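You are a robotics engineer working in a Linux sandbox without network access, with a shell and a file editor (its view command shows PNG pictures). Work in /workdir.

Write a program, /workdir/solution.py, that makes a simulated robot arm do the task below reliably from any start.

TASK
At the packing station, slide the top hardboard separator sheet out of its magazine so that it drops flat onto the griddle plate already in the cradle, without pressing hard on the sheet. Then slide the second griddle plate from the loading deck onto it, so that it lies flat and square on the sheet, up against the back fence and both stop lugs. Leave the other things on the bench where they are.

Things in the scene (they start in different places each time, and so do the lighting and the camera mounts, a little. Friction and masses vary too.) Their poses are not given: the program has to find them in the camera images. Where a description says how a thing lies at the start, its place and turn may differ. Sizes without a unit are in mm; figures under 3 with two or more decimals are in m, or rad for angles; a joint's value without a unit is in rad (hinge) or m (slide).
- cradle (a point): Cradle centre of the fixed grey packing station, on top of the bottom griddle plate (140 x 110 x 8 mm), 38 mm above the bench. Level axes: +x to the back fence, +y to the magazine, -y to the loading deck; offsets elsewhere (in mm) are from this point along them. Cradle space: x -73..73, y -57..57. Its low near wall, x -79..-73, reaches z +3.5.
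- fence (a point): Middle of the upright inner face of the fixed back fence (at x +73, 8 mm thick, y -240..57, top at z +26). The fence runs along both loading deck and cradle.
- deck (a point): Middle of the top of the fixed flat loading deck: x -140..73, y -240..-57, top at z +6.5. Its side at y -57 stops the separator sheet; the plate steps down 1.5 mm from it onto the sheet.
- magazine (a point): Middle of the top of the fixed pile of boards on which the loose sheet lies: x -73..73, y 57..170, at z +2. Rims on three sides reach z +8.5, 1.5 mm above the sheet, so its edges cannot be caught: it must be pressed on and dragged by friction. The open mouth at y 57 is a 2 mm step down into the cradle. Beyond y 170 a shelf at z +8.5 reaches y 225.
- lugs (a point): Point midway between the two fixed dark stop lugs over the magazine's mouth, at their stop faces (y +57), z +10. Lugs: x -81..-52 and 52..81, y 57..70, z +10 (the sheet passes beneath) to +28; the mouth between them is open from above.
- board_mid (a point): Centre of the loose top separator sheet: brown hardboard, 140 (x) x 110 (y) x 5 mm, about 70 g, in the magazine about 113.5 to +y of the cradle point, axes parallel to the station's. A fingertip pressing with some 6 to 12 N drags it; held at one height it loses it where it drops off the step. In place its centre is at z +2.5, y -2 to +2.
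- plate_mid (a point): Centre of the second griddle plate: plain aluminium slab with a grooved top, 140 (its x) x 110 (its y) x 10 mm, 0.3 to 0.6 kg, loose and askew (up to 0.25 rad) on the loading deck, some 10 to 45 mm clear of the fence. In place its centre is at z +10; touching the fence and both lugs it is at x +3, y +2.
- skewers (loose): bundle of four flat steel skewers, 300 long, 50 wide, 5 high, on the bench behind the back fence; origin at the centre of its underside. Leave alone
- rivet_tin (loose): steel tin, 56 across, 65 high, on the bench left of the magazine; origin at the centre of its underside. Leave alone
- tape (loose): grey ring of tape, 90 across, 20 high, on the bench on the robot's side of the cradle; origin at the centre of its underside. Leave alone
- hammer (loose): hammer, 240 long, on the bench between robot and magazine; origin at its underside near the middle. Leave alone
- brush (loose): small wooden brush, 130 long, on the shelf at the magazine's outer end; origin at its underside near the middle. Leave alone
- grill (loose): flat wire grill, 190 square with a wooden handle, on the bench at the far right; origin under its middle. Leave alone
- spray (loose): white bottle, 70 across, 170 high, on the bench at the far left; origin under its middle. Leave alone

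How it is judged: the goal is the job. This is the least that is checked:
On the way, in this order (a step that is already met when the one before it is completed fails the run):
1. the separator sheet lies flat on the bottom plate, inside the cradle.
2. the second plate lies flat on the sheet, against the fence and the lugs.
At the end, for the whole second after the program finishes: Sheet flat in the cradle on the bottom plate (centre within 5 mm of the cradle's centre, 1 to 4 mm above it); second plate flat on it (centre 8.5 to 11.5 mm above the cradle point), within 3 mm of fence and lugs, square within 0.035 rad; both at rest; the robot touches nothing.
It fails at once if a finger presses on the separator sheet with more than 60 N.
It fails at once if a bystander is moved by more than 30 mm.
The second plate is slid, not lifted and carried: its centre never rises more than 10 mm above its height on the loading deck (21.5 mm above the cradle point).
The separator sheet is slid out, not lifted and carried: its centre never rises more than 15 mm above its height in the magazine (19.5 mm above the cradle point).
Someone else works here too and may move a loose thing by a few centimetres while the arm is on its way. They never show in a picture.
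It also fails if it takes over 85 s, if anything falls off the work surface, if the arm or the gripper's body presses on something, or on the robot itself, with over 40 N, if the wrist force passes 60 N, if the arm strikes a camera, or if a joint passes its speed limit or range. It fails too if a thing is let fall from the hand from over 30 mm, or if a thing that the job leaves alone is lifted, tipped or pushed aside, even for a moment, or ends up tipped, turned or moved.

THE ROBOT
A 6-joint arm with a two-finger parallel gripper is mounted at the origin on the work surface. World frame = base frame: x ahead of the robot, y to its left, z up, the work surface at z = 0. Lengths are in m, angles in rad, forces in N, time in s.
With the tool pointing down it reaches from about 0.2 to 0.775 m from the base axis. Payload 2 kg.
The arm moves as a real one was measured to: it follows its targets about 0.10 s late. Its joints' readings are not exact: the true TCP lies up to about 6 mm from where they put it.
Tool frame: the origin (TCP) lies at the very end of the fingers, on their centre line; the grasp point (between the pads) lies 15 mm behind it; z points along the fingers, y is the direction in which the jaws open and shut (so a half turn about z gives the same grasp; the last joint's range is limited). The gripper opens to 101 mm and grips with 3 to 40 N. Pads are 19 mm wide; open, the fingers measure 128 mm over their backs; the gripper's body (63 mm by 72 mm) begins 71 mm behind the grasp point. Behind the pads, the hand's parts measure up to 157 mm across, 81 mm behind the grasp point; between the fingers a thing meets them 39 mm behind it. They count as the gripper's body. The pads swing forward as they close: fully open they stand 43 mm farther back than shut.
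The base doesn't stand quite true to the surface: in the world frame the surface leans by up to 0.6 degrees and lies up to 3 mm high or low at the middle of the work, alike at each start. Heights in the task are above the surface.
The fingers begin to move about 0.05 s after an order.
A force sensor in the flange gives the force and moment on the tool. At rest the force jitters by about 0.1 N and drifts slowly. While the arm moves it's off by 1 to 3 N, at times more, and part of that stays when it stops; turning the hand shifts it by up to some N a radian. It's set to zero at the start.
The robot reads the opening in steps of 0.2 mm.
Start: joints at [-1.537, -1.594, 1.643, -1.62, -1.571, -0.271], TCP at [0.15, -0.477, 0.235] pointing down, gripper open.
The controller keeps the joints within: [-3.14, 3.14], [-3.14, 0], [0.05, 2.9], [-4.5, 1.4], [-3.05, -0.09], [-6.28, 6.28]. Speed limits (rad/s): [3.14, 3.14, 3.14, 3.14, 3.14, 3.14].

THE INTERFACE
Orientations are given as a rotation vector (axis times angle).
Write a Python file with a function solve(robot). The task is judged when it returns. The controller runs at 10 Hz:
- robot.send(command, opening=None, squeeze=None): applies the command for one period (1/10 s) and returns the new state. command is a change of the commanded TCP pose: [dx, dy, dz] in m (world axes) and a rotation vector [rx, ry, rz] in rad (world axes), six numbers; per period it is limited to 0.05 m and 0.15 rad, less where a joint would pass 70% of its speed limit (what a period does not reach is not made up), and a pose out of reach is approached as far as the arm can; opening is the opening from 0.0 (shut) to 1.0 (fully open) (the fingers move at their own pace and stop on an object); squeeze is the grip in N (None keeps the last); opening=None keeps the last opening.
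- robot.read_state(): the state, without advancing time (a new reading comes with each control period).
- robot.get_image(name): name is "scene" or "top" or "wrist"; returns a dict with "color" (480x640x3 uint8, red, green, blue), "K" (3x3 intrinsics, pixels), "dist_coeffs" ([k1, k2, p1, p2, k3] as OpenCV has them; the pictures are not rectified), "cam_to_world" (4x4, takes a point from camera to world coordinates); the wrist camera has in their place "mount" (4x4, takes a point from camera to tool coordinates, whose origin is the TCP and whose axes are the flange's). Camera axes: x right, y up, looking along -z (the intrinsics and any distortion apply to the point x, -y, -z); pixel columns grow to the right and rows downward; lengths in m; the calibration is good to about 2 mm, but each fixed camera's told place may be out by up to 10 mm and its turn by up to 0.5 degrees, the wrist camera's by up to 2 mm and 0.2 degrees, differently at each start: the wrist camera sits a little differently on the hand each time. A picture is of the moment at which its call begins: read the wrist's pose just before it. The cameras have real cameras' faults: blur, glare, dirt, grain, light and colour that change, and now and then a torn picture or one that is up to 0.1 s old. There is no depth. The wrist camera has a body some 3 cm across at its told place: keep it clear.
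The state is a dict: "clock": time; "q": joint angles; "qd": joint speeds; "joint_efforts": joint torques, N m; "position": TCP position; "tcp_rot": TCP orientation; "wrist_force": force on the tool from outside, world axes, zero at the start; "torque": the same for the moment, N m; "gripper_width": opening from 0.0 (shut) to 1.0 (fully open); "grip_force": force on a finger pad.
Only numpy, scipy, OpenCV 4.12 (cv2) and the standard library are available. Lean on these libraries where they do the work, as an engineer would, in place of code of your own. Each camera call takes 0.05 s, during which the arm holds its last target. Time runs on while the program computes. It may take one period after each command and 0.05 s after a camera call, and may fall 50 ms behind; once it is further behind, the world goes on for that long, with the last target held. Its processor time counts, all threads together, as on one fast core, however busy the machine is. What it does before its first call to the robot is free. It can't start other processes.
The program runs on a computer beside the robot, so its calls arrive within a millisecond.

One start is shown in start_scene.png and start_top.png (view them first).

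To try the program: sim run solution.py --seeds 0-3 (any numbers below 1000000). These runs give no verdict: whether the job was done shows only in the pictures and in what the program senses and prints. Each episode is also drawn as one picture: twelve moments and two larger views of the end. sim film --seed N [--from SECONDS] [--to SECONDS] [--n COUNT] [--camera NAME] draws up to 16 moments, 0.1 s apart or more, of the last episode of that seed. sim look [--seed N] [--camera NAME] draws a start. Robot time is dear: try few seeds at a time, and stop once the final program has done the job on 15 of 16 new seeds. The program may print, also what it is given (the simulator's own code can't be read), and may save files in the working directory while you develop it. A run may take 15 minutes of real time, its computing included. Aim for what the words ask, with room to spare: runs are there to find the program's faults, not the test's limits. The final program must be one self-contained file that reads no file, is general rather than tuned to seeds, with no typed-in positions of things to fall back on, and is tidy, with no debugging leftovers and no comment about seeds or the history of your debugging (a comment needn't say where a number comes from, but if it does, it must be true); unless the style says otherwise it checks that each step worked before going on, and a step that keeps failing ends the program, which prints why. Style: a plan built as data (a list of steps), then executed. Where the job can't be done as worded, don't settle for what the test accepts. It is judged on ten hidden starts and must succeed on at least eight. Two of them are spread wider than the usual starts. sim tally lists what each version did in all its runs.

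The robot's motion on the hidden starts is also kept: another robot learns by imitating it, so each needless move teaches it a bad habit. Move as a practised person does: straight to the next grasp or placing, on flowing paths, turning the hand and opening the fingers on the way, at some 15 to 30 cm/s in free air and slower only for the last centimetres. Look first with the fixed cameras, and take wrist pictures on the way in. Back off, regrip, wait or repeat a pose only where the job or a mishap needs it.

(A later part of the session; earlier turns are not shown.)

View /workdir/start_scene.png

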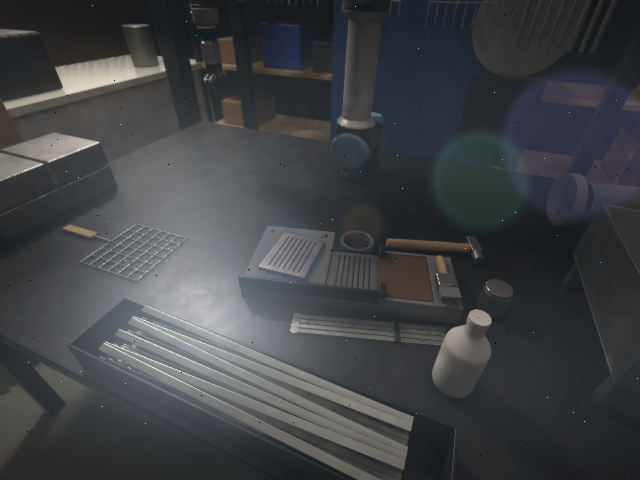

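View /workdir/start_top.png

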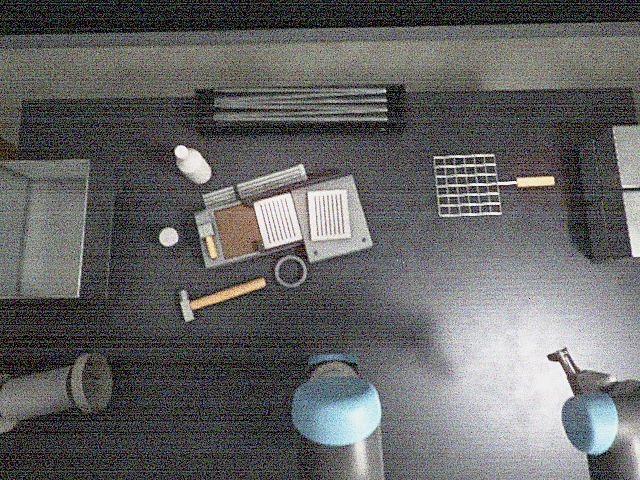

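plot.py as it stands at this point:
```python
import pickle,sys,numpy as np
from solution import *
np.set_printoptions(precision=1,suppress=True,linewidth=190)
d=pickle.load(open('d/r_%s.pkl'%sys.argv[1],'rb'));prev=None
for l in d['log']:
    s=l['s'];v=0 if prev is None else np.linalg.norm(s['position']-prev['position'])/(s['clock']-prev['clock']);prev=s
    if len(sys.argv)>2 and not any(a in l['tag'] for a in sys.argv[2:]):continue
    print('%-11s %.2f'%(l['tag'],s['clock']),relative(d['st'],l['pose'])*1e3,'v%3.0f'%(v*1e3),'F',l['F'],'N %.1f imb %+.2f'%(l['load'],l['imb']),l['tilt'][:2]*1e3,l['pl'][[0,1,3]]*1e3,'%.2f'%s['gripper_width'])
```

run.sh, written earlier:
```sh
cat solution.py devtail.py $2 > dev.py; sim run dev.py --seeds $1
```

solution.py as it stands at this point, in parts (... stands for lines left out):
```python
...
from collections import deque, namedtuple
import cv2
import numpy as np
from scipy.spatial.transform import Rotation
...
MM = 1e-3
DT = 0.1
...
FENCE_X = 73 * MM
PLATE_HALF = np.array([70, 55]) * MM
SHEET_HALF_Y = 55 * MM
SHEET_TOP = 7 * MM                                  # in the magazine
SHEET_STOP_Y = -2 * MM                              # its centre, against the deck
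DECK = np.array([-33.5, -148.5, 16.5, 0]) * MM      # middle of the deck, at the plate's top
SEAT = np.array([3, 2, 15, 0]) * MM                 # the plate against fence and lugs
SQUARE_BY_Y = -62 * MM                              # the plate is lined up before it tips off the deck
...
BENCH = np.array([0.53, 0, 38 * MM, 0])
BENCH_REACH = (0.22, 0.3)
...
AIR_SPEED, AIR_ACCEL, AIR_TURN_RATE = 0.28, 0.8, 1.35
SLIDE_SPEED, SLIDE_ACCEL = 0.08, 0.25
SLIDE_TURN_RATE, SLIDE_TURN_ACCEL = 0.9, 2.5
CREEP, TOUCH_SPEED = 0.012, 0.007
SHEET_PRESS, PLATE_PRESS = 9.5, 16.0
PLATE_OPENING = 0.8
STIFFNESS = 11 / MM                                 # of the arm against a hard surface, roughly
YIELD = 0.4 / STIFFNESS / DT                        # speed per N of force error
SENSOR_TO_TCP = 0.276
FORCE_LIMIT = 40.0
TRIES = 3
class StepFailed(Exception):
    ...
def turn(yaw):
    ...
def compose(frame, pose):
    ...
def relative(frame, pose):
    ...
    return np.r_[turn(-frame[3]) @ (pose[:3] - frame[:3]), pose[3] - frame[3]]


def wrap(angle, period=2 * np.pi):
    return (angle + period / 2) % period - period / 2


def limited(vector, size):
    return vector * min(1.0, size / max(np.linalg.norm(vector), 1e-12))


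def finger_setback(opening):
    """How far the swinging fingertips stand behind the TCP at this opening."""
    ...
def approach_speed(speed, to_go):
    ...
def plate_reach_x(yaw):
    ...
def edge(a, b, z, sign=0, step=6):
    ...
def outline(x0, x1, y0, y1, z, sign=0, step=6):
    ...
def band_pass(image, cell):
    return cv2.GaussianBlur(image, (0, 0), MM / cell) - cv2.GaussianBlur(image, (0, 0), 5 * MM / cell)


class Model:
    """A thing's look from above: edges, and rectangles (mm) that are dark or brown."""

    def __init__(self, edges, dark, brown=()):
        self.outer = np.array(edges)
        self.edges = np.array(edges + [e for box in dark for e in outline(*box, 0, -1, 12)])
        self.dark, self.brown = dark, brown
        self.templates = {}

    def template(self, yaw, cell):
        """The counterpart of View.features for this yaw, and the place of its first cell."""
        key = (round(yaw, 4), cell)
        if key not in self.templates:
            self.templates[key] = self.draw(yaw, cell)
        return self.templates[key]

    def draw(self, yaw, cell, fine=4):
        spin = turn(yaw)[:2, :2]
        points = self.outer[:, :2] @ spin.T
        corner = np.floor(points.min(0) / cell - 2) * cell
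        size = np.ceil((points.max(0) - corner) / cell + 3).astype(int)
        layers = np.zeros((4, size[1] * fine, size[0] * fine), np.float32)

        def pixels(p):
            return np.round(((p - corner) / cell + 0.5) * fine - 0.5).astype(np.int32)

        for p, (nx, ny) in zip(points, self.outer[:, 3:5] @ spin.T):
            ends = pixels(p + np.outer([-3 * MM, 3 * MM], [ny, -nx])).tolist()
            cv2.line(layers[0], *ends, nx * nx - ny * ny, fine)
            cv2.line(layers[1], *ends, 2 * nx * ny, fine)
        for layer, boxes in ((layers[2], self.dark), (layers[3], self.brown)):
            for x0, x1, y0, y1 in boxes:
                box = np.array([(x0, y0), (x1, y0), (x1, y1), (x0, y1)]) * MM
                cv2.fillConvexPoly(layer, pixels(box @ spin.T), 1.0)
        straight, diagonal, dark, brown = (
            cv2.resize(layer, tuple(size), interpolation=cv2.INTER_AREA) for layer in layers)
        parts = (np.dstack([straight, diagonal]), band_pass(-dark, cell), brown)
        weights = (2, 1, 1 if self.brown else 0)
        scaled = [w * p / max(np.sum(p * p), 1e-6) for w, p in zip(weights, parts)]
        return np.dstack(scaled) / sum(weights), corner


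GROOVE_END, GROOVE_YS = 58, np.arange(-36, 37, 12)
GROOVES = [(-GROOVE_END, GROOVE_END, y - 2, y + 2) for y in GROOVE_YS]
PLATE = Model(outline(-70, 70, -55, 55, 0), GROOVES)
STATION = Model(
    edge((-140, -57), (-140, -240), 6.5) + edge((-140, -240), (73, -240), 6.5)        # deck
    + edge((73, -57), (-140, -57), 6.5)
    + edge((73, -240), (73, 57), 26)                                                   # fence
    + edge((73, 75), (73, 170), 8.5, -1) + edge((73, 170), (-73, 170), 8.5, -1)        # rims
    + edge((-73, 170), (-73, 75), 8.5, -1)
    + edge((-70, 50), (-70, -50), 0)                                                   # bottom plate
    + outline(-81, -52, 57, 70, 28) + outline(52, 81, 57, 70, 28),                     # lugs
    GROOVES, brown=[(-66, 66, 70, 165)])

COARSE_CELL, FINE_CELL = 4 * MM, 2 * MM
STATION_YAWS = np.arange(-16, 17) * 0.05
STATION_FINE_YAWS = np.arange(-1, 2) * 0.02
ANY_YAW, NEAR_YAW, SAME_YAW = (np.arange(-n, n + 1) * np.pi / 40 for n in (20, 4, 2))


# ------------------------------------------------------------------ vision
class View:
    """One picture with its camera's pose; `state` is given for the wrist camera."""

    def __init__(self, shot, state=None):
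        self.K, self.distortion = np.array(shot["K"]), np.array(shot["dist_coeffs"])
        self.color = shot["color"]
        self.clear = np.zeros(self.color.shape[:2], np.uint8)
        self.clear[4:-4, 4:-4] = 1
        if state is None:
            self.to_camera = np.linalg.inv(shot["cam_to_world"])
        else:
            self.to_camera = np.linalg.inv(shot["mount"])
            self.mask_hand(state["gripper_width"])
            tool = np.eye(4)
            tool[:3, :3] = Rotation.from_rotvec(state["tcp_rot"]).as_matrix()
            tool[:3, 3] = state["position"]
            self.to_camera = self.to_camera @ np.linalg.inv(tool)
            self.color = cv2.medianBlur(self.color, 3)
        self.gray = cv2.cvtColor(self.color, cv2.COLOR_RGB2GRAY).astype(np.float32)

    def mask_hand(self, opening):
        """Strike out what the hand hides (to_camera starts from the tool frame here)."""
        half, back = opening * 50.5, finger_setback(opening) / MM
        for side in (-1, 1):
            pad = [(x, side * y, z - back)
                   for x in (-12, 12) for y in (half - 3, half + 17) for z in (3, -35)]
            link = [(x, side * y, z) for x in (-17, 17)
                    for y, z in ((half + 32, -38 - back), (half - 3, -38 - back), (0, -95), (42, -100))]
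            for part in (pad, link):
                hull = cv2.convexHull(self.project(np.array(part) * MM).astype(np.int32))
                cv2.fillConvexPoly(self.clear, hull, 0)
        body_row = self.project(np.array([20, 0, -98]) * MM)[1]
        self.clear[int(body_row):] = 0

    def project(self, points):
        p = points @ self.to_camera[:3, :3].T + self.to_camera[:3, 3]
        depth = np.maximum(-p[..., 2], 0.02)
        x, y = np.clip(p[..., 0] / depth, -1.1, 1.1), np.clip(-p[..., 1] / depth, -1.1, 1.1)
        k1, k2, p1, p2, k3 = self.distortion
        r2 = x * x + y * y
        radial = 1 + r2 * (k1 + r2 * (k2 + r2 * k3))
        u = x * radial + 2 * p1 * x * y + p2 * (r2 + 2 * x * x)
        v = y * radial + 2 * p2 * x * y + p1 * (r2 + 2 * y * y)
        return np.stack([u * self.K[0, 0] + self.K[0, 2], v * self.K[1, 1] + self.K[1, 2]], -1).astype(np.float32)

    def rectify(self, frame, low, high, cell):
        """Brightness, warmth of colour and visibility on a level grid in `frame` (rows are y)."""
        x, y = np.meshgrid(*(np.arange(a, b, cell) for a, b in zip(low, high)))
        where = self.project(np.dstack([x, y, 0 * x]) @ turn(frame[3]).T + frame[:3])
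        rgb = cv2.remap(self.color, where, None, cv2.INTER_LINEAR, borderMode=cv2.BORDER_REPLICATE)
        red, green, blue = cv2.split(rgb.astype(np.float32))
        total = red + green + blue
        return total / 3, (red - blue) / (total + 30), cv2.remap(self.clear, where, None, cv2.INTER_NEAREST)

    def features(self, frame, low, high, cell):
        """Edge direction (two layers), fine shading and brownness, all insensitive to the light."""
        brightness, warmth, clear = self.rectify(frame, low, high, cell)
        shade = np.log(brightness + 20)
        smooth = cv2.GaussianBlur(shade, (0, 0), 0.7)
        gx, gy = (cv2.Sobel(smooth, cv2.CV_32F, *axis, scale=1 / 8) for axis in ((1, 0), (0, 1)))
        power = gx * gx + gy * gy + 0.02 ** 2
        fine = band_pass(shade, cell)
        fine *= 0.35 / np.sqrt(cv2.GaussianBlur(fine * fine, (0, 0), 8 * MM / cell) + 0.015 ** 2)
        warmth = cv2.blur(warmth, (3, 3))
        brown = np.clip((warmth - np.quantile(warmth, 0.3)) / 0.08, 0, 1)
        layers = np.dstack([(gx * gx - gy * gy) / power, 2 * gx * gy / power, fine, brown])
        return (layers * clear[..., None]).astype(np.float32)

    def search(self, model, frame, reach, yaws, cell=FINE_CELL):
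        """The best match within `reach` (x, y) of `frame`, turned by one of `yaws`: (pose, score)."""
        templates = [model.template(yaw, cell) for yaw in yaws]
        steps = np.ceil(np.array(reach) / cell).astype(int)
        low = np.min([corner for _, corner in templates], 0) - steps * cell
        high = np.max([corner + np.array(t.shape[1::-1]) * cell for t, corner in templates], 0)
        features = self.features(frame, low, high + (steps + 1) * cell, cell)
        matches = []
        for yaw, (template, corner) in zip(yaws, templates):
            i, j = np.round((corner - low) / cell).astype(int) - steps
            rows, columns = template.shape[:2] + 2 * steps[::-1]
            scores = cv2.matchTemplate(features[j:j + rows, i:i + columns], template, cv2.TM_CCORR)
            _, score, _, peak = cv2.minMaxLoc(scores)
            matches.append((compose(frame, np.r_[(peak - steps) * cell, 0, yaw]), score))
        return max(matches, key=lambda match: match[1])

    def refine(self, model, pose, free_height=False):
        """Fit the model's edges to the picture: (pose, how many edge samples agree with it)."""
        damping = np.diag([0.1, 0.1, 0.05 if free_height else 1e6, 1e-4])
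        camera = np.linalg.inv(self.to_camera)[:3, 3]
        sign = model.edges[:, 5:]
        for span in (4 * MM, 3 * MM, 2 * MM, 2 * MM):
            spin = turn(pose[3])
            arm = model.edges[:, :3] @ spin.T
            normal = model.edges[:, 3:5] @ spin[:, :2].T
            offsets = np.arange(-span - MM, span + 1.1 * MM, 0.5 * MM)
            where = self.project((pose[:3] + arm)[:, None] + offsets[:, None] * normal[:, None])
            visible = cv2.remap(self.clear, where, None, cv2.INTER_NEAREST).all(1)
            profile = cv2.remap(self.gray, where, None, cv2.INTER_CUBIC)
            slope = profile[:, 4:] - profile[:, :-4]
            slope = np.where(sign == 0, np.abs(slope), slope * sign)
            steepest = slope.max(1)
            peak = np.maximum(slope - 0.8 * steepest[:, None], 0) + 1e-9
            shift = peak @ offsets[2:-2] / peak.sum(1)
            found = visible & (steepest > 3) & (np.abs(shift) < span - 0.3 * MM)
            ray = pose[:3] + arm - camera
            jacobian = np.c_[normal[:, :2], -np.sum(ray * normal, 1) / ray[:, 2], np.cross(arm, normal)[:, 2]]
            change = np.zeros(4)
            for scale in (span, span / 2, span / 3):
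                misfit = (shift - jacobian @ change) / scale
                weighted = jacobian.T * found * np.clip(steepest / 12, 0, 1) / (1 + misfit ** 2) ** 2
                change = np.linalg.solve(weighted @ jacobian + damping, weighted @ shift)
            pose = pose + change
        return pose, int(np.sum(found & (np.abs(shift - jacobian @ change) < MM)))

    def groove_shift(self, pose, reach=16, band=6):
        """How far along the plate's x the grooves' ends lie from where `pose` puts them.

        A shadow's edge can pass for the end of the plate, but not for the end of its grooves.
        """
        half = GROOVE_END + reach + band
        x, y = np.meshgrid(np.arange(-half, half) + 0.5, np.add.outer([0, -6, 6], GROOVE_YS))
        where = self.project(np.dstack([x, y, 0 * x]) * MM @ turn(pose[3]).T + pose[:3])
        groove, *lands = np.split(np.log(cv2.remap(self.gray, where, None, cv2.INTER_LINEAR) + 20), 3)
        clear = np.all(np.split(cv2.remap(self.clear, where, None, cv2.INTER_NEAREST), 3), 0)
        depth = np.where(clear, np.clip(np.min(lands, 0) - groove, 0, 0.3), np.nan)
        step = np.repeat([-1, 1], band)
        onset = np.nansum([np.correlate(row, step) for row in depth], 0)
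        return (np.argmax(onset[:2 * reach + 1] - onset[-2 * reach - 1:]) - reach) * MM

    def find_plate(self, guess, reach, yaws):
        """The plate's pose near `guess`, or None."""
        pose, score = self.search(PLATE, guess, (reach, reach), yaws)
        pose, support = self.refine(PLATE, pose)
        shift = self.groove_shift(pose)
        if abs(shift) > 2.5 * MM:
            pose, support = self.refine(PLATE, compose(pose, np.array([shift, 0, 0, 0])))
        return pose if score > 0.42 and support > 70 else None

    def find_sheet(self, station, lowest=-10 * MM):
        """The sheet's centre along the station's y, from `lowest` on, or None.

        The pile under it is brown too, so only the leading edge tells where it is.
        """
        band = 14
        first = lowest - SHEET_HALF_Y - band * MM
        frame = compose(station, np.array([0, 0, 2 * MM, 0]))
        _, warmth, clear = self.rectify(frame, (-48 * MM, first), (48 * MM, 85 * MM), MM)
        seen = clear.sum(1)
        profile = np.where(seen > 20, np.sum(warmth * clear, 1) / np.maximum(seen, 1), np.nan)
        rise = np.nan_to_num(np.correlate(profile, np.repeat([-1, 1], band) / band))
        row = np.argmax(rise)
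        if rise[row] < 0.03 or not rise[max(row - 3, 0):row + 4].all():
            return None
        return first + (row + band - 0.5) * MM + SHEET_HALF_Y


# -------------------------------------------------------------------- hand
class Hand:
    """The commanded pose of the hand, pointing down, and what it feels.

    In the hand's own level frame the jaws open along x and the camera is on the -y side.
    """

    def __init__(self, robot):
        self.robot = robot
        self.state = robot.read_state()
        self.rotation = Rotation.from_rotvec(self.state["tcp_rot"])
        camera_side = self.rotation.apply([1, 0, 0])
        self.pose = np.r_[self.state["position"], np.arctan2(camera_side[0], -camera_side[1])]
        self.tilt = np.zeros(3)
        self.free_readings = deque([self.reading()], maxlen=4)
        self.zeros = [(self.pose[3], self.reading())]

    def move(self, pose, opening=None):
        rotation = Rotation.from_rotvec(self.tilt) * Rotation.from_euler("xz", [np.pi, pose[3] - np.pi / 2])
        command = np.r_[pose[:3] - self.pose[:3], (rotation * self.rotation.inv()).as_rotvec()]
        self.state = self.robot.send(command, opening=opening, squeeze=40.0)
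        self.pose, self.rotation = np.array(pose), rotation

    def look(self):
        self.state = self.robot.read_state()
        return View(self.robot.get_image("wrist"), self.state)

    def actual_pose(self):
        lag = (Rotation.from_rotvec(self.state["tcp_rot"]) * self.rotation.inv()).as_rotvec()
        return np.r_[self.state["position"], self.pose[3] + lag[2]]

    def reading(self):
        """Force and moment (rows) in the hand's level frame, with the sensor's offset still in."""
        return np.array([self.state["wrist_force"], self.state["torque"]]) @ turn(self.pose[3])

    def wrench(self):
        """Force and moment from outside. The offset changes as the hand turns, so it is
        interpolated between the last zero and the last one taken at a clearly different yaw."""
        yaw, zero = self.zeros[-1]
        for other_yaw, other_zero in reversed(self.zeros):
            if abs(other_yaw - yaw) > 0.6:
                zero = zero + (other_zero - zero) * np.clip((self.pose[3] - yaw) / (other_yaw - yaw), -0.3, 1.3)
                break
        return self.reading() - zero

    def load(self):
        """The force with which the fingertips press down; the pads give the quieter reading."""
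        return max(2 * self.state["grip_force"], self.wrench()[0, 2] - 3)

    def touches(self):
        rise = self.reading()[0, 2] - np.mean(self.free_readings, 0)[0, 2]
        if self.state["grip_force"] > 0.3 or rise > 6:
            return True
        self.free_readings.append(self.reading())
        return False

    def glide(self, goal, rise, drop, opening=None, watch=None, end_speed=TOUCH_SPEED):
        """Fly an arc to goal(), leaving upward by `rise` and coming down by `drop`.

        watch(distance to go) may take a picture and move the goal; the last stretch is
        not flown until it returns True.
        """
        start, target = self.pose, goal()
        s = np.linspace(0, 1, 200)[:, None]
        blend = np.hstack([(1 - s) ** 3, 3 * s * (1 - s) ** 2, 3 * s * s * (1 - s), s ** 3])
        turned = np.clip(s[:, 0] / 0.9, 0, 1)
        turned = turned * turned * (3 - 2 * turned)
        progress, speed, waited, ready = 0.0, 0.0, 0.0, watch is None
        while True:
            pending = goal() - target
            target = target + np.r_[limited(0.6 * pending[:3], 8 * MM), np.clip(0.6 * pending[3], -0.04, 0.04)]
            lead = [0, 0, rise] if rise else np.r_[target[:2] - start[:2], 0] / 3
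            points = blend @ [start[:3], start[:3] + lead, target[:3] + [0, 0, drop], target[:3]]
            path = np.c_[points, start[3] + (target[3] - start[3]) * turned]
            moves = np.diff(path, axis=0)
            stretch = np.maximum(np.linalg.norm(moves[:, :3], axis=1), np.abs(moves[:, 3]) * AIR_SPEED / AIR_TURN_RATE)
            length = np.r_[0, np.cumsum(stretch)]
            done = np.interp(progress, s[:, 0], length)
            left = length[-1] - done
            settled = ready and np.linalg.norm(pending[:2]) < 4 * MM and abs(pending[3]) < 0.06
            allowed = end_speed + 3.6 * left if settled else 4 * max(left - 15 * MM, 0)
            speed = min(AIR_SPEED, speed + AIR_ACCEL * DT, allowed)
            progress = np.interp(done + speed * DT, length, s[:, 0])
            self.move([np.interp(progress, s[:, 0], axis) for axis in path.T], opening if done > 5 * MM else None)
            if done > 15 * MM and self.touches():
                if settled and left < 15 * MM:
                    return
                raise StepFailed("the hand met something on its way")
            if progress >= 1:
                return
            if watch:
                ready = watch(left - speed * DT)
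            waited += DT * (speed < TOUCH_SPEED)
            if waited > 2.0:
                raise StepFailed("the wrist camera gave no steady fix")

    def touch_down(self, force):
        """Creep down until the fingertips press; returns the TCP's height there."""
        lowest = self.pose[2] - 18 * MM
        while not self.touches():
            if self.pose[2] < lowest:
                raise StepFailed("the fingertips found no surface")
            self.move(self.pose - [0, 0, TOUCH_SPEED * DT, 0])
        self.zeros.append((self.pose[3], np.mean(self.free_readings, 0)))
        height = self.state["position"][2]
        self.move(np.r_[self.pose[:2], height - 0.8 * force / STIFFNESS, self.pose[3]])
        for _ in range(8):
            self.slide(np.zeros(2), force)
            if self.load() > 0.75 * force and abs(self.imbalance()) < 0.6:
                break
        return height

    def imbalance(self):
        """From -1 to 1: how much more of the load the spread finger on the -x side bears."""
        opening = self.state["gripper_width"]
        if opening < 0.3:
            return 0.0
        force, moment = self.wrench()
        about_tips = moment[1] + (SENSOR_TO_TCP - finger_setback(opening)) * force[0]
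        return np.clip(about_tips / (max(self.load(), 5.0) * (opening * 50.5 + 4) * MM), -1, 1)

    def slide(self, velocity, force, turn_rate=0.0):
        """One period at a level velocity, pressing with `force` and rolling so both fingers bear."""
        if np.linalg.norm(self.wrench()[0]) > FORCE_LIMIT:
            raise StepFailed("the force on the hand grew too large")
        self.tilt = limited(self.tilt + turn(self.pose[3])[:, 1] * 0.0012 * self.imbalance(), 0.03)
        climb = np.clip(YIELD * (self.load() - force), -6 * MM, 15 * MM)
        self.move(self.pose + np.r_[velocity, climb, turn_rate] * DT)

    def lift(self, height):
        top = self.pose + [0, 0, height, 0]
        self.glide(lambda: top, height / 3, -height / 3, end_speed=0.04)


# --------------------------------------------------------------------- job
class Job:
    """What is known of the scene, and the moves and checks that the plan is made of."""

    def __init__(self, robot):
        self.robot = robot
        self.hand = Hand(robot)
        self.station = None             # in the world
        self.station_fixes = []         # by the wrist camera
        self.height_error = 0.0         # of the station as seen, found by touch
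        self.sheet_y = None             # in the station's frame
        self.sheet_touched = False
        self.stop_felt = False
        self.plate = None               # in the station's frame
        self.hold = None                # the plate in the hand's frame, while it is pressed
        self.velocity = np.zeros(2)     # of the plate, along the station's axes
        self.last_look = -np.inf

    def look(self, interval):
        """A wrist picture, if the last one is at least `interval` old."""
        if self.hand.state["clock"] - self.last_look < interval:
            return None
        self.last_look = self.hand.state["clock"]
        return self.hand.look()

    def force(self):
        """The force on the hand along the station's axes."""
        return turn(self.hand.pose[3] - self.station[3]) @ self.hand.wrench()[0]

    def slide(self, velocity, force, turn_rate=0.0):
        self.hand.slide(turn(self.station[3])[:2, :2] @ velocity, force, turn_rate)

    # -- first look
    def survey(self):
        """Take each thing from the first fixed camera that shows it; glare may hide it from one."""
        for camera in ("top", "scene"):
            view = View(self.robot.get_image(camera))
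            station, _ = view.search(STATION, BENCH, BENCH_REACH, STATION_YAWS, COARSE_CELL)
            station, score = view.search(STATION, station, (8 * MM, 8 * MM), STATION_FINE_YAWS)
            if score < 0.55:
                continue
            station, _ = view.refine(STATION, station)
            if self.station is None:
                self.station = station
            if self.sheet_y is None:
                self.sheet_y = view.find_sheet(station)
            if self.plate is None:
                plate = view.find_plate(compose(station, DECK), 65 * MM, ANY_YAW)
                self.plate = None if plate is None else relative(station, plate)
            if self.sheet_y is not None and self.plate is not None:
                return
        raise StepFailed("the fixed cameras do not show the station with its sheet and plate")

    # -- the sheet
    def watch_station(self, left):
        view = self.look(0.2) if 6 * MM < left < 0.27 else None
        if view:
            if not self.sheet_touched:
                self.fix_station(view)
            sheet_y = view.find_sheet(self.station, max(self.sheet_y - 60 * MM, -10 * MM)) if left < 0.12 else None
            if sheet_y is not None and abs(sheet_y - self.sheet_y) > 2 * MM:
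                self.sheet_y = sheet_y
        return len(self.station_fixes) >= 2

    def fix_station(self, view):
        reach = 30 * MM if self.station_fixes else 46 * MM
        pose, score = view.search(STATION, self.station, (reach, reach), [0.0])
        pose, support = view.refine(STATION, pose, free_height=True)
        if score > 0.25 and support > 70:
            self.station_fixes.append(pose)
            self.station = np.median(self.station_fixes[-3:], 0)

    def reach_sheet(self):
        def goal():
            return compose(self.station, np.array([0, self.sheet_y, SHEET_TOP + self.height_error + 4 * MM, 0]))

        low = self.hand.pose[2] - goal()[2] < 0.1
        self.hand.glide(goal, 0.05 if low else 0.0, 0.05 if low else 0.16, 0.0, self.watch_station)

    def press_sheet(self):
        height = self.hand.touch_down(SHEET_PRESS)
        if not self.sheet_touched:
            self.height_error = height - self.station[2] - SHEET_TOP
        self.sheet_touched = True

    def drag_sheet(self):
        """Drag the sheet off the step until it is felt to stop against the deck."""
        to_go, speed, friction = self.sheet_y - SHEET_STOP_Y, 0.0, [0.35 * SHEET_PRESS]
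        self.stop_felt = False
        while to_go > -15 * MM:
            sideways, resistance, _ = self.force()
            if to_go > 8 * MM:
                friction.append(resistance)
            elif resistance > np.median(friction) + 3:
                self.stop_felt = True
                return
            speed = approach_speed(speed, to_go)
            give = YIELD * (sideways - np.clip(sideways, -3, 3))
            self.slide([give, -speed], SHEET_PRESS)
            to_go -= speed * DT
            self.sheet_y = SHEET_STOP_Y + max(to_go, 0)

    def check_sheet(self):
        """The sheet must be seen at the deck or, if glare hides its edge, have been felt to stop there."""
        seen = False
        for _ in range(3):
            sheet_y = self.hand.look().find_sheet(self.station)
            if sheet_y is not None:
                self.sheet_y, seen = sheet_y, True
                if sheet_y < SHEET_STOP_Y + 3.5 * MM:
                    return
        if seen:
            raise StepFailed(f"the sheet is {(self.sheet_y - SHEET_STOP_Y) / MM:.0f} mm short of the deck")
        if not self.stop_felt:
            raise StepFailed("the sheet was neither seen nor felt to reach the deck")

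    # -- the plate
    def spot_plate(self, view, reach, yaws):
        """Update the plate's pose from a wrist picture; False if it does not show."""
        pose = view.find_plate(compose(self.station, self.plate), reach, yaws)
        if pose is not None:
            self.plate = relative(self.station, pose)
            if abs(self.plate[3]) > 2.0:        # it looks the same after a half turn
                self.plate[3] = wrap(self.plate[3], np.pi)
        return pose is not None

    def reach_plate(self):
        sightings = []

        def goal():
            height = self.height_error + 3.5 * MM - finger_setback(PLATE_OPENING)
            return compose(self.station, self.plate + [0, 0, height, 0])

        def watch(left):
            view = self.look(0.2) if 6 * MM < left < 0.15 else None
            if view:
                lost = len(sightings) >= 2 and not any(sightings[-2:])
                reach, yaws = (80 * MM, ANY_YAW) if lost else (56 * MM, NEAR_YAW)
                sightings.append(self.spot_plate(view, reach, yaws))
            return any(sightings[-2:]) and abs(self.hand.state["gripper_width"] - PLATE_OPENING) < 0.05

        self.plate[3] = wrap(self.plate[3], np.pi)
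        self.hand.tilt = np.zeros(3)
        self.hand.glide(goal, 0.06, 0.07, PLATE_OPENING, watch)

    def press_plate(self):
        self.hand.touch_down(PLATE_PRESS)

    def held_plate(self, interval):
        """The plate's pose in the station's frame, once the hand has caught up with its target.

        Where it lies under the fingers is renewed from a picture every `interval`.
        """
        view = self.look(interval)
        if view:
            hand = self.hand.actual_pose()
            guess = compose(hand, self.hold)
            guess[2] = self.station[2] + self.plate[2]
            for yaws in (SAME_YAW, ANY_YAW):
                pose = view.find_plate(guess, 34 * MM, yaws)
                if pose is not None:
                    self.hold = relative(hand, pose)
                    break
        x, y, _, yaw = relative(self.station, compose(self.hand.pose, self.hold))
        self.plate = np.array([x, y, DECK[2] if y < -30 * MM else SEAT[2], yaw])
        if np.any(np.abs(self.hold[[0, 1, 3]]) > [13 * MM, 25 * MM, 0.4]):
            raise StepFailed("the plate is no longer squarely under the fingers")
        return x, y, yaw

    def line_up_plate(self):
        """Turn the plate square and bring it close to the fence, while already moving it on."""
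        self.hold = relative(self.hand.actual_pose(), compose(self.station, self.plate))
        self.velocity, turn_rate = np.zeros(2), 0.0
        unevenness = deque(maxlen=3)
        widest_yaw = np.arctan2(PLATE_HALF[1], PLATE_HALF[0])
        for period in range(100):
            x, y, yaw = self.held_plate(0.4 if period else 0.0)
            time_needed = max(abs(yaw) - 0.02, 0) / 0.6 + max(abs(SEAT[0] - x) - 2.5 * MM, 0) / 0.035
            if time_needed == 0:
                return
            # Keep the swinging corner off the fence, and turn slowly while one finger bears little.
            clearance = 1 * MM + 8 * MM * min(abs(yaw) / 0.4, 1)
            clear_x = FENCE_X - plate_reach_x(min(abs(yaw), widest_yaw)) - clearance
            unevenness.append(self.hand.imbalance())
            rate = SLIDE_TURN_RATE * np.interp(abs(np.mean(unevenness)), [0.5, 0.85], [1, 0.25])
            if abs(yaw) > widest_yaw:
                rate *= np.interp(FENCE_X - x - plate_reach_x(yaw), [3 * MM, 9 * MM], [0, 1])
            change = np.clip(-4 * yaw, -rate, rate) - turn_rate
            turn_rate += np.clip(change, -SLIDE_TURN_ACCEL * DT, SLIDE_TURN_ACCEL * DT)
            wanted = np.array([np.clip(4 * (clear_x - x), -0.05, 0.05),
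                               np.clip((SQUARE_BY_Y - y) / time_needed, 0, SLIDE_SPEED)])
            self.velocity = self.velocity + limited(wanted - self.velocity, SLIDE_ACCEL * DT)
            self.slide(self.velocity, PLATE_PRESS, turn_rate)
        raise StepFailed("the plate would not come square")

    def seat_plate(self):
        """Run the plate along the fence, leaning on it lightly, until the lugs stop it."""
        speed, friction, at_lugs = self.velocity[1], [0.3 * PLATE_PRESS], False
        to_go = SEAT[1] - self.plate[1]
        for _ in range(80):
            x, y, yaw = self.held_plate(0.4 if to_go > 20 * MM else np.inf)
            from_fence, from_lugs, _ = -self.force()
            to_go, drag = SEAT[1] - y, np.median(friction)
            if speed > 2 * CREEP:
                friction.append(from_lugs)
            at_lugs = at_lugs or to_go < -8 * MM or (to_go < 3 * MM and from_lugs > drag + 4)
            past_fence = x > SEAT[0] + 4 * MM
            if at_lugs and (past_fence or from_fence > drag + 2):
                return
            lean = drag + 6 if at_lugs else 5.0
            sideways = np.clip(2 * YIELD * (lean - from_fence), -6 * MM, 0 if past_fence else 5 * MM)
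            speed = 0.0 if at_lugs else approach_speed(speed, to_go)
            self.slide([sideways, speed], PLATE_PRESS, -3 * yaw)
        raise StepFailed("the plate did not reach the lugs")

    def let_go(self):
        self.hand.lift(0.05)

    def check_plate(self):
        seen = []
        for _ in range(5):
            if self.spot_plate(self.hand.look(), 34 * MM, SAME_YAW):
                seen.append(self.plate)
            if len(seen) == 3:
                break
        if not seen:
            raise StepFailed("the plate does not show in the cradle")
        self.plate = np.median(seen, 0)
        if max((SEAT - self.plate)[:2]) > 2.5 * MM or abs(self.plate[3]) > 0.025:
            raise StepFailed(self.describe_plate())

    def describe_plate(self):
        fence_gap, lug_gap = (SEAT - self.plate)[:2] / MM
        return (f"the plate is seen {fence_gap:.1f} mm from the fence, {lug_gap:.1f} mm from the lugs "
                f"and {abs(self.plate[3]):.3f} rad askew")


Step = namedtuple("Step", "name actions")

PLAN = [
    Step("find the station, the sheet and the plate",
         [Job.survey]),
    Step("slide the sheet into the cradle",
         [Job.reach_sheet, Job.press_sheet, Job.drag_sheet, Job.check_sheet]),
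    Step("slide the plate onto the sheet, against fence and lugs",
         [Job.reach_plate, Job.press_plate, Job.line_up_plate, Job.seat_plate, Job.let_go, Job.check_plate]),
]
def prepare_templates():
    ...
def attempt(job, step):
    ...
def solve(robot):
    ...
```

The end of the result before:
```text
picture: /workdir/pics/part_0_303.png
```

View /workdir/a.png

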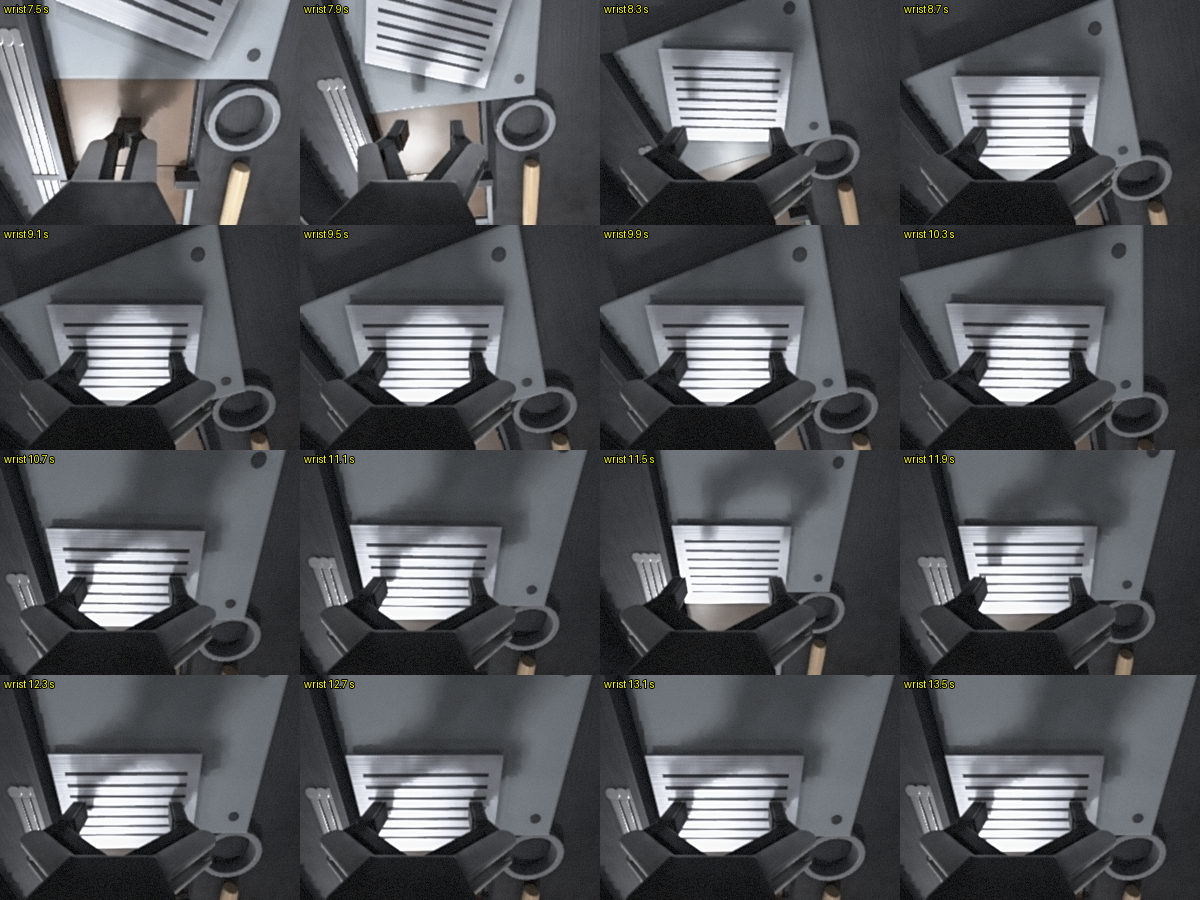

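```bash
cd /workdir; python3 - <<'E'
s=open('solution.py').read()
def rep(a,b):
    global s
    assert s.count(a)==1,a
    s=s.replace(a,b)
a=s.index("    def spot_plate");b=s.index("        x, y, _, yaw = relative(self.station, compose(self.hand.pose")
s=s[:a]+'''    def spot_plate(self, view, reach, yaws):
        """The plate's pose in the station's frame, or None if the picture does not show it."""
        pose = view.find_plate(compose(self.station, self.plate), reach, yaws)
        return None if pose is None else relative(self.station, pose)

    def reach_plate(self):
        self.plate[3] = wrap(self.plate[3], np.pi)      # it is the same after a half turn
        self.hand.tilt = np.zeros(3)
        sightings, misses = [self.plate], 0

        def goal():
            height = self.height_error + 3.5 * MM - finger_setback(PLATE_OPENING)
            return compose(self.station, self.plate + [0, 0, height, 0])

        def watch(left):
            nonlocal misses
            view = self.look(0.2) if 6 * MM < left < 0.15 else None
            if view:
                reach, yaws = (80 * MM, ANY_YAW) if misses >= 2 else (56 * MM, NEAR_YAW)
                seen = self.spot_plate(view, reach, yaws)
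                if seen is None:
                    misses += 1
                else:
                    sightings.append(seen)
                    self.plate, misses = np.median(sightings[-3:], 0), 0
            steady = len(sightings) > 2 and misses < 2 and alike(sightings[-1], self.plate)
            return steady and abs(self.hand.state["gripper_width"] - PLATE_OPENING) < 0.05

        self.hand.glide(goal, 0.06, 0.07, PLATE_OPENING, watch)

    def press_plate(self):
        self.hand.touch_down(PLATE_PRESS)

    def spot_hold(self, view):
        """Where the picture shows the plate under the fingers; if it does not, where it last was."""
        hand = self.hand.actual_pose()
        guess = compose(hand, self.hold)
        guess[2] = self.station[2] + self.plate[2]
        for yaws in (SAME_YAW, ANY_YAW):
            pose = view.find_plate(guess, 34 * MM, yaws)
            if pose is not None:
                return relative(hand, pose)
        return self.hold

    def held_plate(self, interval):
        """The plate's x, y and yaw in the station's frame once the hand has caught up with its target.

        A picture is taken every `interval`. As one may be torn, a slip needs a second to confirm it.
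        """
        view = self.look(interval)
        if view:
            seen = self.spot_hold(view)
            if not alike(seen, self.hold):
                seen = np.median([self.hold, seen, self.spot_hold(self.hand.look())], 0)
            self.hold = seen
'''+s[b:]
rep('''            if self.spot_plate(self.hand.look(), 34 * MM, SAME_YAW):
                seen.append(self.plate)
''','''            pose = self.spot_plate(self.hand.look(), 34 * MM, SAME_YAW)
            if pose is not None:
                seen.append(pose)
''')
rep('''def limited(vector''','''def alike(a, b):
    """Whether two sightings of a thing agree."""
    return np.linalg.norm(a[:2] - b[:2]) < 3 * MM and abs(a[3] - b[3]) < 0.05


def limited(vector''')
open('solution.py','w').write(s)
E
cat > inj1.py <<'E'
def HOOK(job,name):
    if name=='reach_plate' and not hasattr(job,'x'): job.x=1;job.plate=job.plate+[-.03,.03,0,.2]
E
sh run.sh 303 inj1.py; python3 plot.py $(ls -t d | head -1 | cut -c3-8) reach_plate | cut -c1-150; sim run solution.py --seeds 400-407 | grep -v -e drawn -e printed
```

```text
seed 303: ran (15.41 s, 0.11 s of it while the program computed)
  peaks (forces smoothed over 0.04 s; joint_speed as a share of its limit): {'wrist_N': 25.37, 'joint_speed': 0.27}
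  printed:
    survey       t=0.2 st [ 612.7  -28.9   38.  -120.9] sheet 113.5 fixes 0 pl [ -28.2 -151.2   16.5 -344. ]
    reach_sheet  t=4.1 st [ 610.3  -26.6   39.2 -115.4] sheet 113.5 fixes 6
    press_sheet  t=4.8 herr 1.6 hold  n 7 load 0.0..9.8 endF [-0.7  0.2  7.1] tilt [0. 0.]
    drag_sheet   t=7.2 hold  n 24 load 0.0..10.3 endF [-0.6  7.7  9. ] tilt [0. 0.]
    check_sheet  t=7.2 sheet -1.5
    reach_plate  t=9.2 pl [ -28.  -152.3   16.5 -347.1]
    press_plate  t=10.0 hold  n 8 load 0.0..14.8 endF [-3.7  1.6 14.6] tilt [-1.4 -2.8]
    line_up_plate t=11.5 pl [  0.7 -67.7  16.5  -2.3] hold [ -0.4  -0.7  19.3 -15.3] n 12 load 13.9..14.7 endF [-0.4 -4.1 14.6] tilt [-0.6 -0.1]
    seat_plate   t=13.5 pl [ 2.6  5.6 15.  -0. ] hold [ -0.8  -0.6  19.7 -15.4] n 19 load 0.5..18.0 endF [-11.8 -14.   18.2] tilt [-0.6 -0.1]
    let_go       t=14.0
    check_plate  t=14.1 pl [ 2.7  2.1 15.  -3.9]
    Done: the sheet is in the cradle; the plate is seen 0.3 mm from the fence, -0.1 mm from the lugs and 0.004 rad askew.
    file 0.3086
seed 303 drawn, picture: /workdir/pics/film_65_303.png
1 run
reach_plate 7.31 [ 0.  -5.8  6.2  0. ] v 15 F [ 0.4  0.1 -1.5] N 0.0 imb +0.00 [0. 0.] [ -58.2 -121.2 -144. ] -0.00
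reach_plate 7.41 [-0.4 -6.5 14.2 -1.1] v 87 F [ 0.6  0.3 -0.8] N 0.0 imb +0.00 [0. 0.] [ -58.2 -121.2 -144. ] 0.05
reach_plate 7.51 [ -3.3 -12.3  28.7  -9.9] v164 F [0.8 1.1 0. ] N 0.0 imb +0.00 [0. 0.] [ -58.2 -121.2 -144. ] 0.18
reach_plate 7.66 [-11.6 -28.8  43.6 -34.6] v169 F [ 0.2  1.4 -1. ] N 0.0 imb -0.47 [0. 0.] [ -58.2 -121.2 -144. ] 0.36
reach_plate 7.76 [-23.7 -52.7  51.3 -69. ] v249 F [-0.2  1.2  1.2] N 0.0 imb -0.68 [0. 0.] [ -58.2 -121.2 -144. ] 0.49
reach_plate 7.91 [ -36.3  -77.6   50.4 -102.9] v197 F [-0.7  0.5 -0. ] N 0.0 imb -0.96 [0. 0.] [ -43.9 -136.7 -249.2] 0.68
reach_plate 8.01 [ -42.3 -102.9   42.4 -163.6] v223 F [-0.5 -1.8 -0.3] N 0.0 imb +0.00 [0. 0.] [ -43.9 -136.7 -249.2] 0.79
reach_plate 8.16 [ -42.4 -119.2   33.8 -215. ] v131 F [-0.8 -0.1  0.3] N 0.0 imb -0.61 [0. 0.] [ -29.7 -152.3 -353. ] 0.80
reach_plate 8.26 [ -39.5 -130.4   27.  -260.5] v116 F [-0.8 -0.7  1. ] N 0.0 imb -0.50 [0. 0.] [ -29.7 -152.3 -353. ] 0.80
reach_plate 8.41 [ -35.2 -139.    22.4 -302.6] v 75 F [-1.  -1.2  0.3] N 0.0 imb -0.39 [0. 0.] [ -28.7 -152.7 -353. ] 0.80
reach_plate 8.51 [ -31.  -145.2   19.5 -333. ] v 63 F [-0.6 -1.5  0.4] N 0.0 imb -0.20 [0. 0.] [ -28.7 -152.7 -353. ] 0.80
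reach_plate 8.66 [ -29.3 -147.9   17.6 -345. ] v 35 F [-1.4 -0.8  0.4] N 0.0 imb -1.00 [0. 0.] [ -28.  -152.7 -348.5] 0.80
reach_plate 8.76 [ -28.5 -150.9   10.8 -347.1] v 60 F [-1.3 -0.8  0.4] N 0.0 imb -1.00 [0. 0.] [ -28.  -152.7 -348.5] 0.80
reach_plate 8.91 [ -28.2 -152.1    6.3 -347.9] v 33 F [-0.9 -1.1  0.1] N 0.0 imb -0.52 [0. 0.] [ -28.  -152.3 -347.1] 0.80
reach_plate 9.01 [ -28.1 -152.3    3.4 -347.4] v 24 F [-1.  -1.3  0. ] N 0.0 imb -0.59 [0. 0.] [ -28.  -152.3 -347.1] 0.80
reach_plate 9.11 [ -28.  -152.3    1.5 -347.2] v 18 F [-1.2 -1.1 -0.3] N 0.0 imb -0.77 [0. 0.] [ -28.  -152.3 -347.1] 0.80
reach_plate 9.21 [ -28.  -152.3    0.3 -347.1] v 10 F [-0.9 -1.4 -0.1] N 0.0 imb -0.34 [0. 0.] [ -28.  -152.3 -347.1] 0.80
seed 400: ran (15.85 s, 0.45 s of it while the program computed)
  peaks (forces smoothed over 0.04 s; joint_speed as a share of its limit): {'wrist_N': 23.28, 'joint_speed': 0.27}
    Done: the sheet is in the cradle; the plate is seen -0.3 mm from the fence, 0.1 mm from the lugs and 0.004 rad askew.
seed 401: ran (15.25 s, 0.45 s of it while the program computed)
  peaks (forces smoothed over 0.04 s; joint_speed as a share of its limit): {'wrist_N': 24.1, 'joint_speed': 0.26}
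    Done: the sheet is in the cradle; the plate is seen 1.9 mm from the fence, 0.6 mm from the lugs and 0.005 rad askew.
seed 402: ran (16.61 s, 0.21 s of it while the program computed)
  peaks (forces smoothed over 0.04 s; joint_speed as a share of its limit): {'wrist_N': 22.02, 'joint_speed': 0.49}
    Done: the sheet is in the cradle; the plate is seen 0.0 mm from the fence, -0.6 mm from the lugs and 0.004 rad askew.
seed 403: ran (19.61 s, 0.16 s of it while the program computed)
  peaks (forces smoothed over 0.04 s; joint_speed as a share of its limit): {'wrist_N': 24.3, 'joint_speed': 0.36}
    Could not slide the plate onto the sheet, against fence and lugs (try 1 of 3): the plate is no longer squarely under the fingers.
    Done: the sheet is in the cradle; the plate is seen 0.3 mm from the fence, 0.3 mm from the lugs and 0.004 rad askew.
seed 404: ran (14.96 s, 0.21 s of it while the program computed)
  peaks (forces smoothed over 0.04 s; joint_speed as a share of its limit): {'wrist_N': 24.89, 'joint_speed': 0.3}
    Done: the sheet is in the cradle; the plate is seen -0.2 mm from the fence, 0.5 mm from the lugs and 0.002 rad askew.
seed 405: ran (16.98 s, 0.13 s of it while the program computed)
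  peaks (forces smoothed over 0.04 s; joint_speed as a share of its limit): {'wrist_N': 24.05, 'joint_speed': 0.5}
    Done: the sheet is in the cradle; the plate is seen -0.2 mm from the fence, 0.5 mm from the lugs and 0.000 rad askew.
seed 406: ran (15.3 s, 0.35 s of it while the program computed)
  peaks (forces smoothed over 0.04 s; joint_speed as a share of its limit): {'wrist_N': 24.72, 'joint_speed': 0.27}
    Done: the sheet is in the cradle; the plate is seen 0.7 mm from the fence, 1.1 mm from the lugs and 0.003 rad askew.
seed 407: ran (14.95 s, 0.15 s of it while the program computed)
  peaks (forces smoothed over 0.04 s; joint_speed as a share of its limit): {'wrist_N': 23.44, 'joint_speed': 0.27}
    Done: the sheet is in the cradle; the plate is seen -0.3 mm from the fence, 0.2 mm from the lugs and 0.003 rad askew.
8 run
```

```bash
cd /workdir; sim film --seed 403 --from 8.5 --to 14.5 --n 16 --camera wrist; cp pics/part_*403.png a.png; sim run solution.py --seeds 408-415 | grep -v -e drawn -e printed
```

View /workdir/a.png

```text
picture: /workdir/pics/part_1_403.png
seed 408: ran (14.72 s, 0.22 s of it while the program computed)
  peaks (forces smoothed over 0.04 s; joint_speed as a share of its limit): {'wrist_N': 24.45, 'joint_speed': 0.33}
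    Done: the sheet is in the cradle; the plate is seen 0.5 mm from the fence, 1.2 mm from the lugs and 0.005 rad askew.
seed 409: ran (15.27 s, 0.23 s of it while the program computed)
  peaks (forces smoothed over 0.04 s; joint_speed as a share of its limit): {'wrist_N': 21.85, 'joint_speed': 0.28}
    Done: the sheet is in the cradle; the plate is seen -0.8 mm from the fence, -0.0 mm from the lugs and 0.003 rad askew.
seed 410: ran (15.32 s, 0.22 s of it while the program computed)
  peaks (forces smoothed over 0.04 s; joint_speed as a share of its limit): {'wrist_N': 20.68, 'joint_speed': 0.29}
    Done: the sheet is in the cradle; the plate is seen -0.6 mm from the fence, 1.0 mm from the lugs and 0.002 rad askew.
seed 411: ran (15.72 s, 0.22 s of it while the program computed)
  peaks (forces smoothed over 0.04 s; joint_speed as a share of its limit): {'wrist_N': 24.08, 'joint_speed': 0.26}
    Done: the sheet is in the cradle; the plate is seen 0.3 mm from the fence, 0.4 mm from the lugs and 0.003 rad askew.
seed 412: ran (15.17 s, 0.22 s of it while the program computed)
  peaks (forces smoothed over 0.04 s; joint_speed as a share of its limit): {'wrist_N': 20.27, 'joint_speed': 0.31}
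    Done: the sheet is in the cradle; the plate is seen -1.0 mm from the fence, 1.0 mm from the lugs and 0.002 rad askew.
seed 413: ran (14.43 s, 0.23 s of it while the program computed)
  peaks (forces smoothed over 0.04 s; joint_speed as a share of its limit): {'wrist_N': 22.61, 'joint_speed': 0.28}
    Done: the sheet is in the cradle; the plate is seen 0.5 mm from the fence, 0.8 mm from the lugs and 0.001 rad askew.
seed 414: ran (14.64 s, 0.24 s of it while the program computed)
  peaks (forces smoothed over 0.04 s; joint_speed as a share of its limit): {'wrist_N': 20.01, 'joint_speed': 0.3}
    Done: the sheet is in the cradle; the plate is seen -0.4 mm from the fence, 1.7 mm from the lugs and 0.002 rad askew.
seed 415: ran (15.03 s, 0.13 s of it while the program computed)
  peaks (forces smoothed over 0.04 s; joint_speed as a share of its limit): {'wrist_N': 24.46, 'joint_speed': 0.29}
    Done: the sheet is in the cradle; the plate is seen 0.3 mm from the fence, 1.0 mm from the lugs and 0.000 rad askew.
8 run
```

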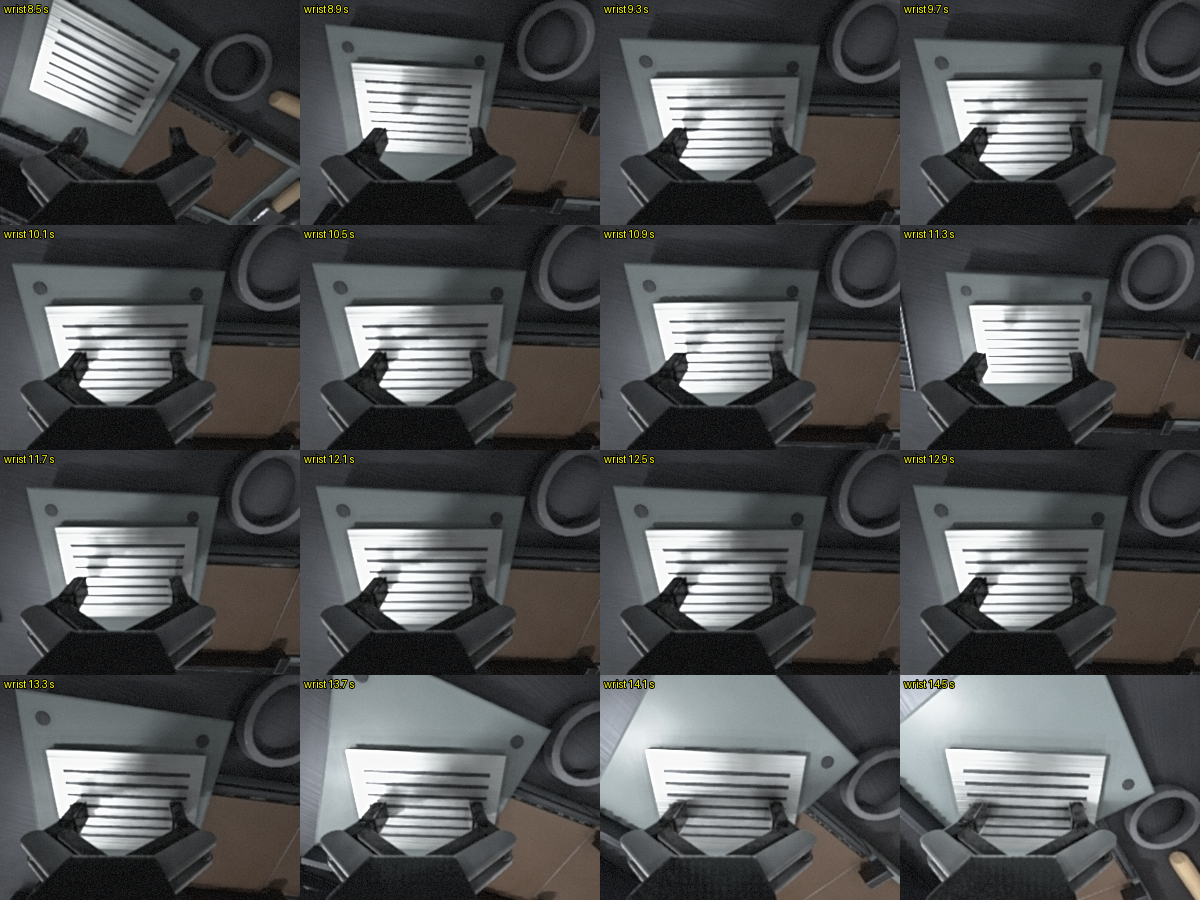

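```bash
cd /workdir; sh run.sh 403 > o.txt; grep -e Could -e Done -e line_up o.txt; cat > t7.py <<'E'
import pickle,glob,sys
from solution import *
np.set_printoptions(precision=1,suppress=True,linewidth=200)
for f in sorted(glob.glob('d/r_*')):
    d=pickle.load(open(f,'rb'));o=[]
    for sh in d['shots']:
        if sh['tag'] in('line_up_plate','seat_plate','slide_plate'):
            v=View(sh['im'],sh['s']);g=compose(sh['st'],sh['pl']);p,s=v.search(PLATE,g,(.008,.008),SAME_YAW)
            alt=[v.search(PLATE,compose(p,np.array([0,y,0,0])),(.006,.004),[0.])[1] for y in(-.036,-.024,-.012,.012,.024,.036)]
            o.append('%.2f/%.2f(%d)'%(s,max(alt),(-36,-24,-12,12,24,36)[np.argmax(alt)]))
    print(f,*o)
E
grep file o.txt; python3 t7.py
```

```text
    line_up_plate t=10.6 pl [  -89.6  -144.7    16.5 -1524. ]
    Could not slide the plate onto the sheet, against fence and lugs (try 1 of 3): the plate is no longer squarely under the fingers.
    line_up_plate t=15.8 pl [  0.9 -56.6  16.5  -2.8] hold [  0.   -2.   19.6 -32.5] n 25 load 14.1..16.1 endF [-2.8 -4.1 16. ] tilt [-0.3  0.6]
    Done: the sheet is in the cradle; the plate is seen 0.3 mm from the fence, 0.2 mm from the lugs and 0.004 rad askew.
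    file 0.2880
d/r_0.2710.pkl 0.69/0.55(-12) 0.61/0.52(-12) 0.60/0.55(-36) 0.54/0.50(-12) 0.55/0.46(-12) 0.56/0.46(-12) 0.55/0.42(-12) 0.54/0.37(-36) 0.55/0.44(-36) 0.57/0.39(12) 0.59/0.40(12)
d/r_0.2777.pkl 0.69/0.60(-24) 0.67/0.61(-12) 0.70/0.57(-36) 0.68/0.50(-24) 0.67/0.52(-36)
d/r_0.2817.pkl 0.66/0.57(-24) 0.63/0.54(-24) 0.57/0.45(-12) 0.60/0.56(-12) 0.62/0.56(-36) 0.60/0.52(-36) 0.60/0.48(-12)
d/r_0.2845.pkl 0.70/0.67(-36) 0.70/0.69(-36) 0.70/0.58(-12) 0.70/0.56(-12) 0.69/0.51(-12) 0.69/0.55(-12)
d/r_0.2880.pkl 0.64/0.64(-36) 0.64/0.64(-36) 0.68/0.65(-36) 0.66/0.52(-36) 0.68/0.50(-36) 0.70/0.53(-12) 0.70/0.58(-12) 0.69/0.60(-12) 0.66/0.55(-12) 0.68/0.48(-12)
d/r_0.2882.pkl 0.70/0.58(-12) 0.69/0.66(-36) 0.70/0.55(-12) 0.70/0.53(-12) 0.69/0.49(-36) 0.69/0.51(-12)
d/r_0.2914.pkl 0.63/0.57(-12) 0.61/0.57(-12) 0.62/0.55(-12) 0.62/0.55(-12) 0.62/0.53(-12)
d/r_0.2918.pkl 0.69/0.57(-12) 0.62/0.53(-12) 0.61/0.53(-12) 0.62/0.55(-12) 0.66/0.54(-12) 0.65/0.56(-12) 0.63/0.54(-12) 0.62/0.52(-12) 0.62/0.49(-24) 0.63/0.50(-12)
d/r_0.2951.pkl 0.69/0.65(-24) 0.68/0.63(-36) 0.69/0.64(-36) 0.68/0.62(-12) 0.66/0.55(-24) 0.68/0.61(-12) 0.67/0.53(-36) 0.67/0.61(-36) 0.66/0.56(-12)
d/r_0.2991.pkl 0.68/0.59(-36) 0.67/0.57(-12) 0.70/0.55(-12) 0.69/0.55(-12) 0.68/0.52(-12) 0.70/0.52(-12)
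d/r_0.3021.pkl 0.70/0.60(-12) 0.70/0.55(-12) 0.70/0.56(-12) 0.69/0.54(-12) 0.67/0.58(-12)
d/r_0.3052.pkl 0.70/0.59(-12) 0.65/0.56(-12) 0.59/0.51(-12) 0.69/0.56(-12) 0.70/0.62(-12) 0.68/0.56(-12) 0.70/0.52(-12) 0.72/0.52(-12) 0.72/0.51(-36) 0.73/0.52(-12)
d/r_0.3061.pkl 0.69/0.66(-36) 0.69/0.52(-12) 0.69/0.51(-12) 0.67/0.47(-12) 0.66/0.50(-36) 0.68/0.49(-12) 0.68/0.50(-12)
d/r_0.3086.pkl 0.65/0.62(-12) 0.67/0.58(-36) 0.67/0.69(-24) 0.66/0.70(-36) 0.64/0.66(24) 0.61/0.66(36) 0.66/0.61(-24)
d/r_0.3161.pkl 0.67/0.62(-12) 0.63/0.55(-12) 0.66/0.52(-12) 0.65/0.52(-12) 0.65/0.54(-12) 0.68/0.59(-12) 0.67/0.58(-12)
```

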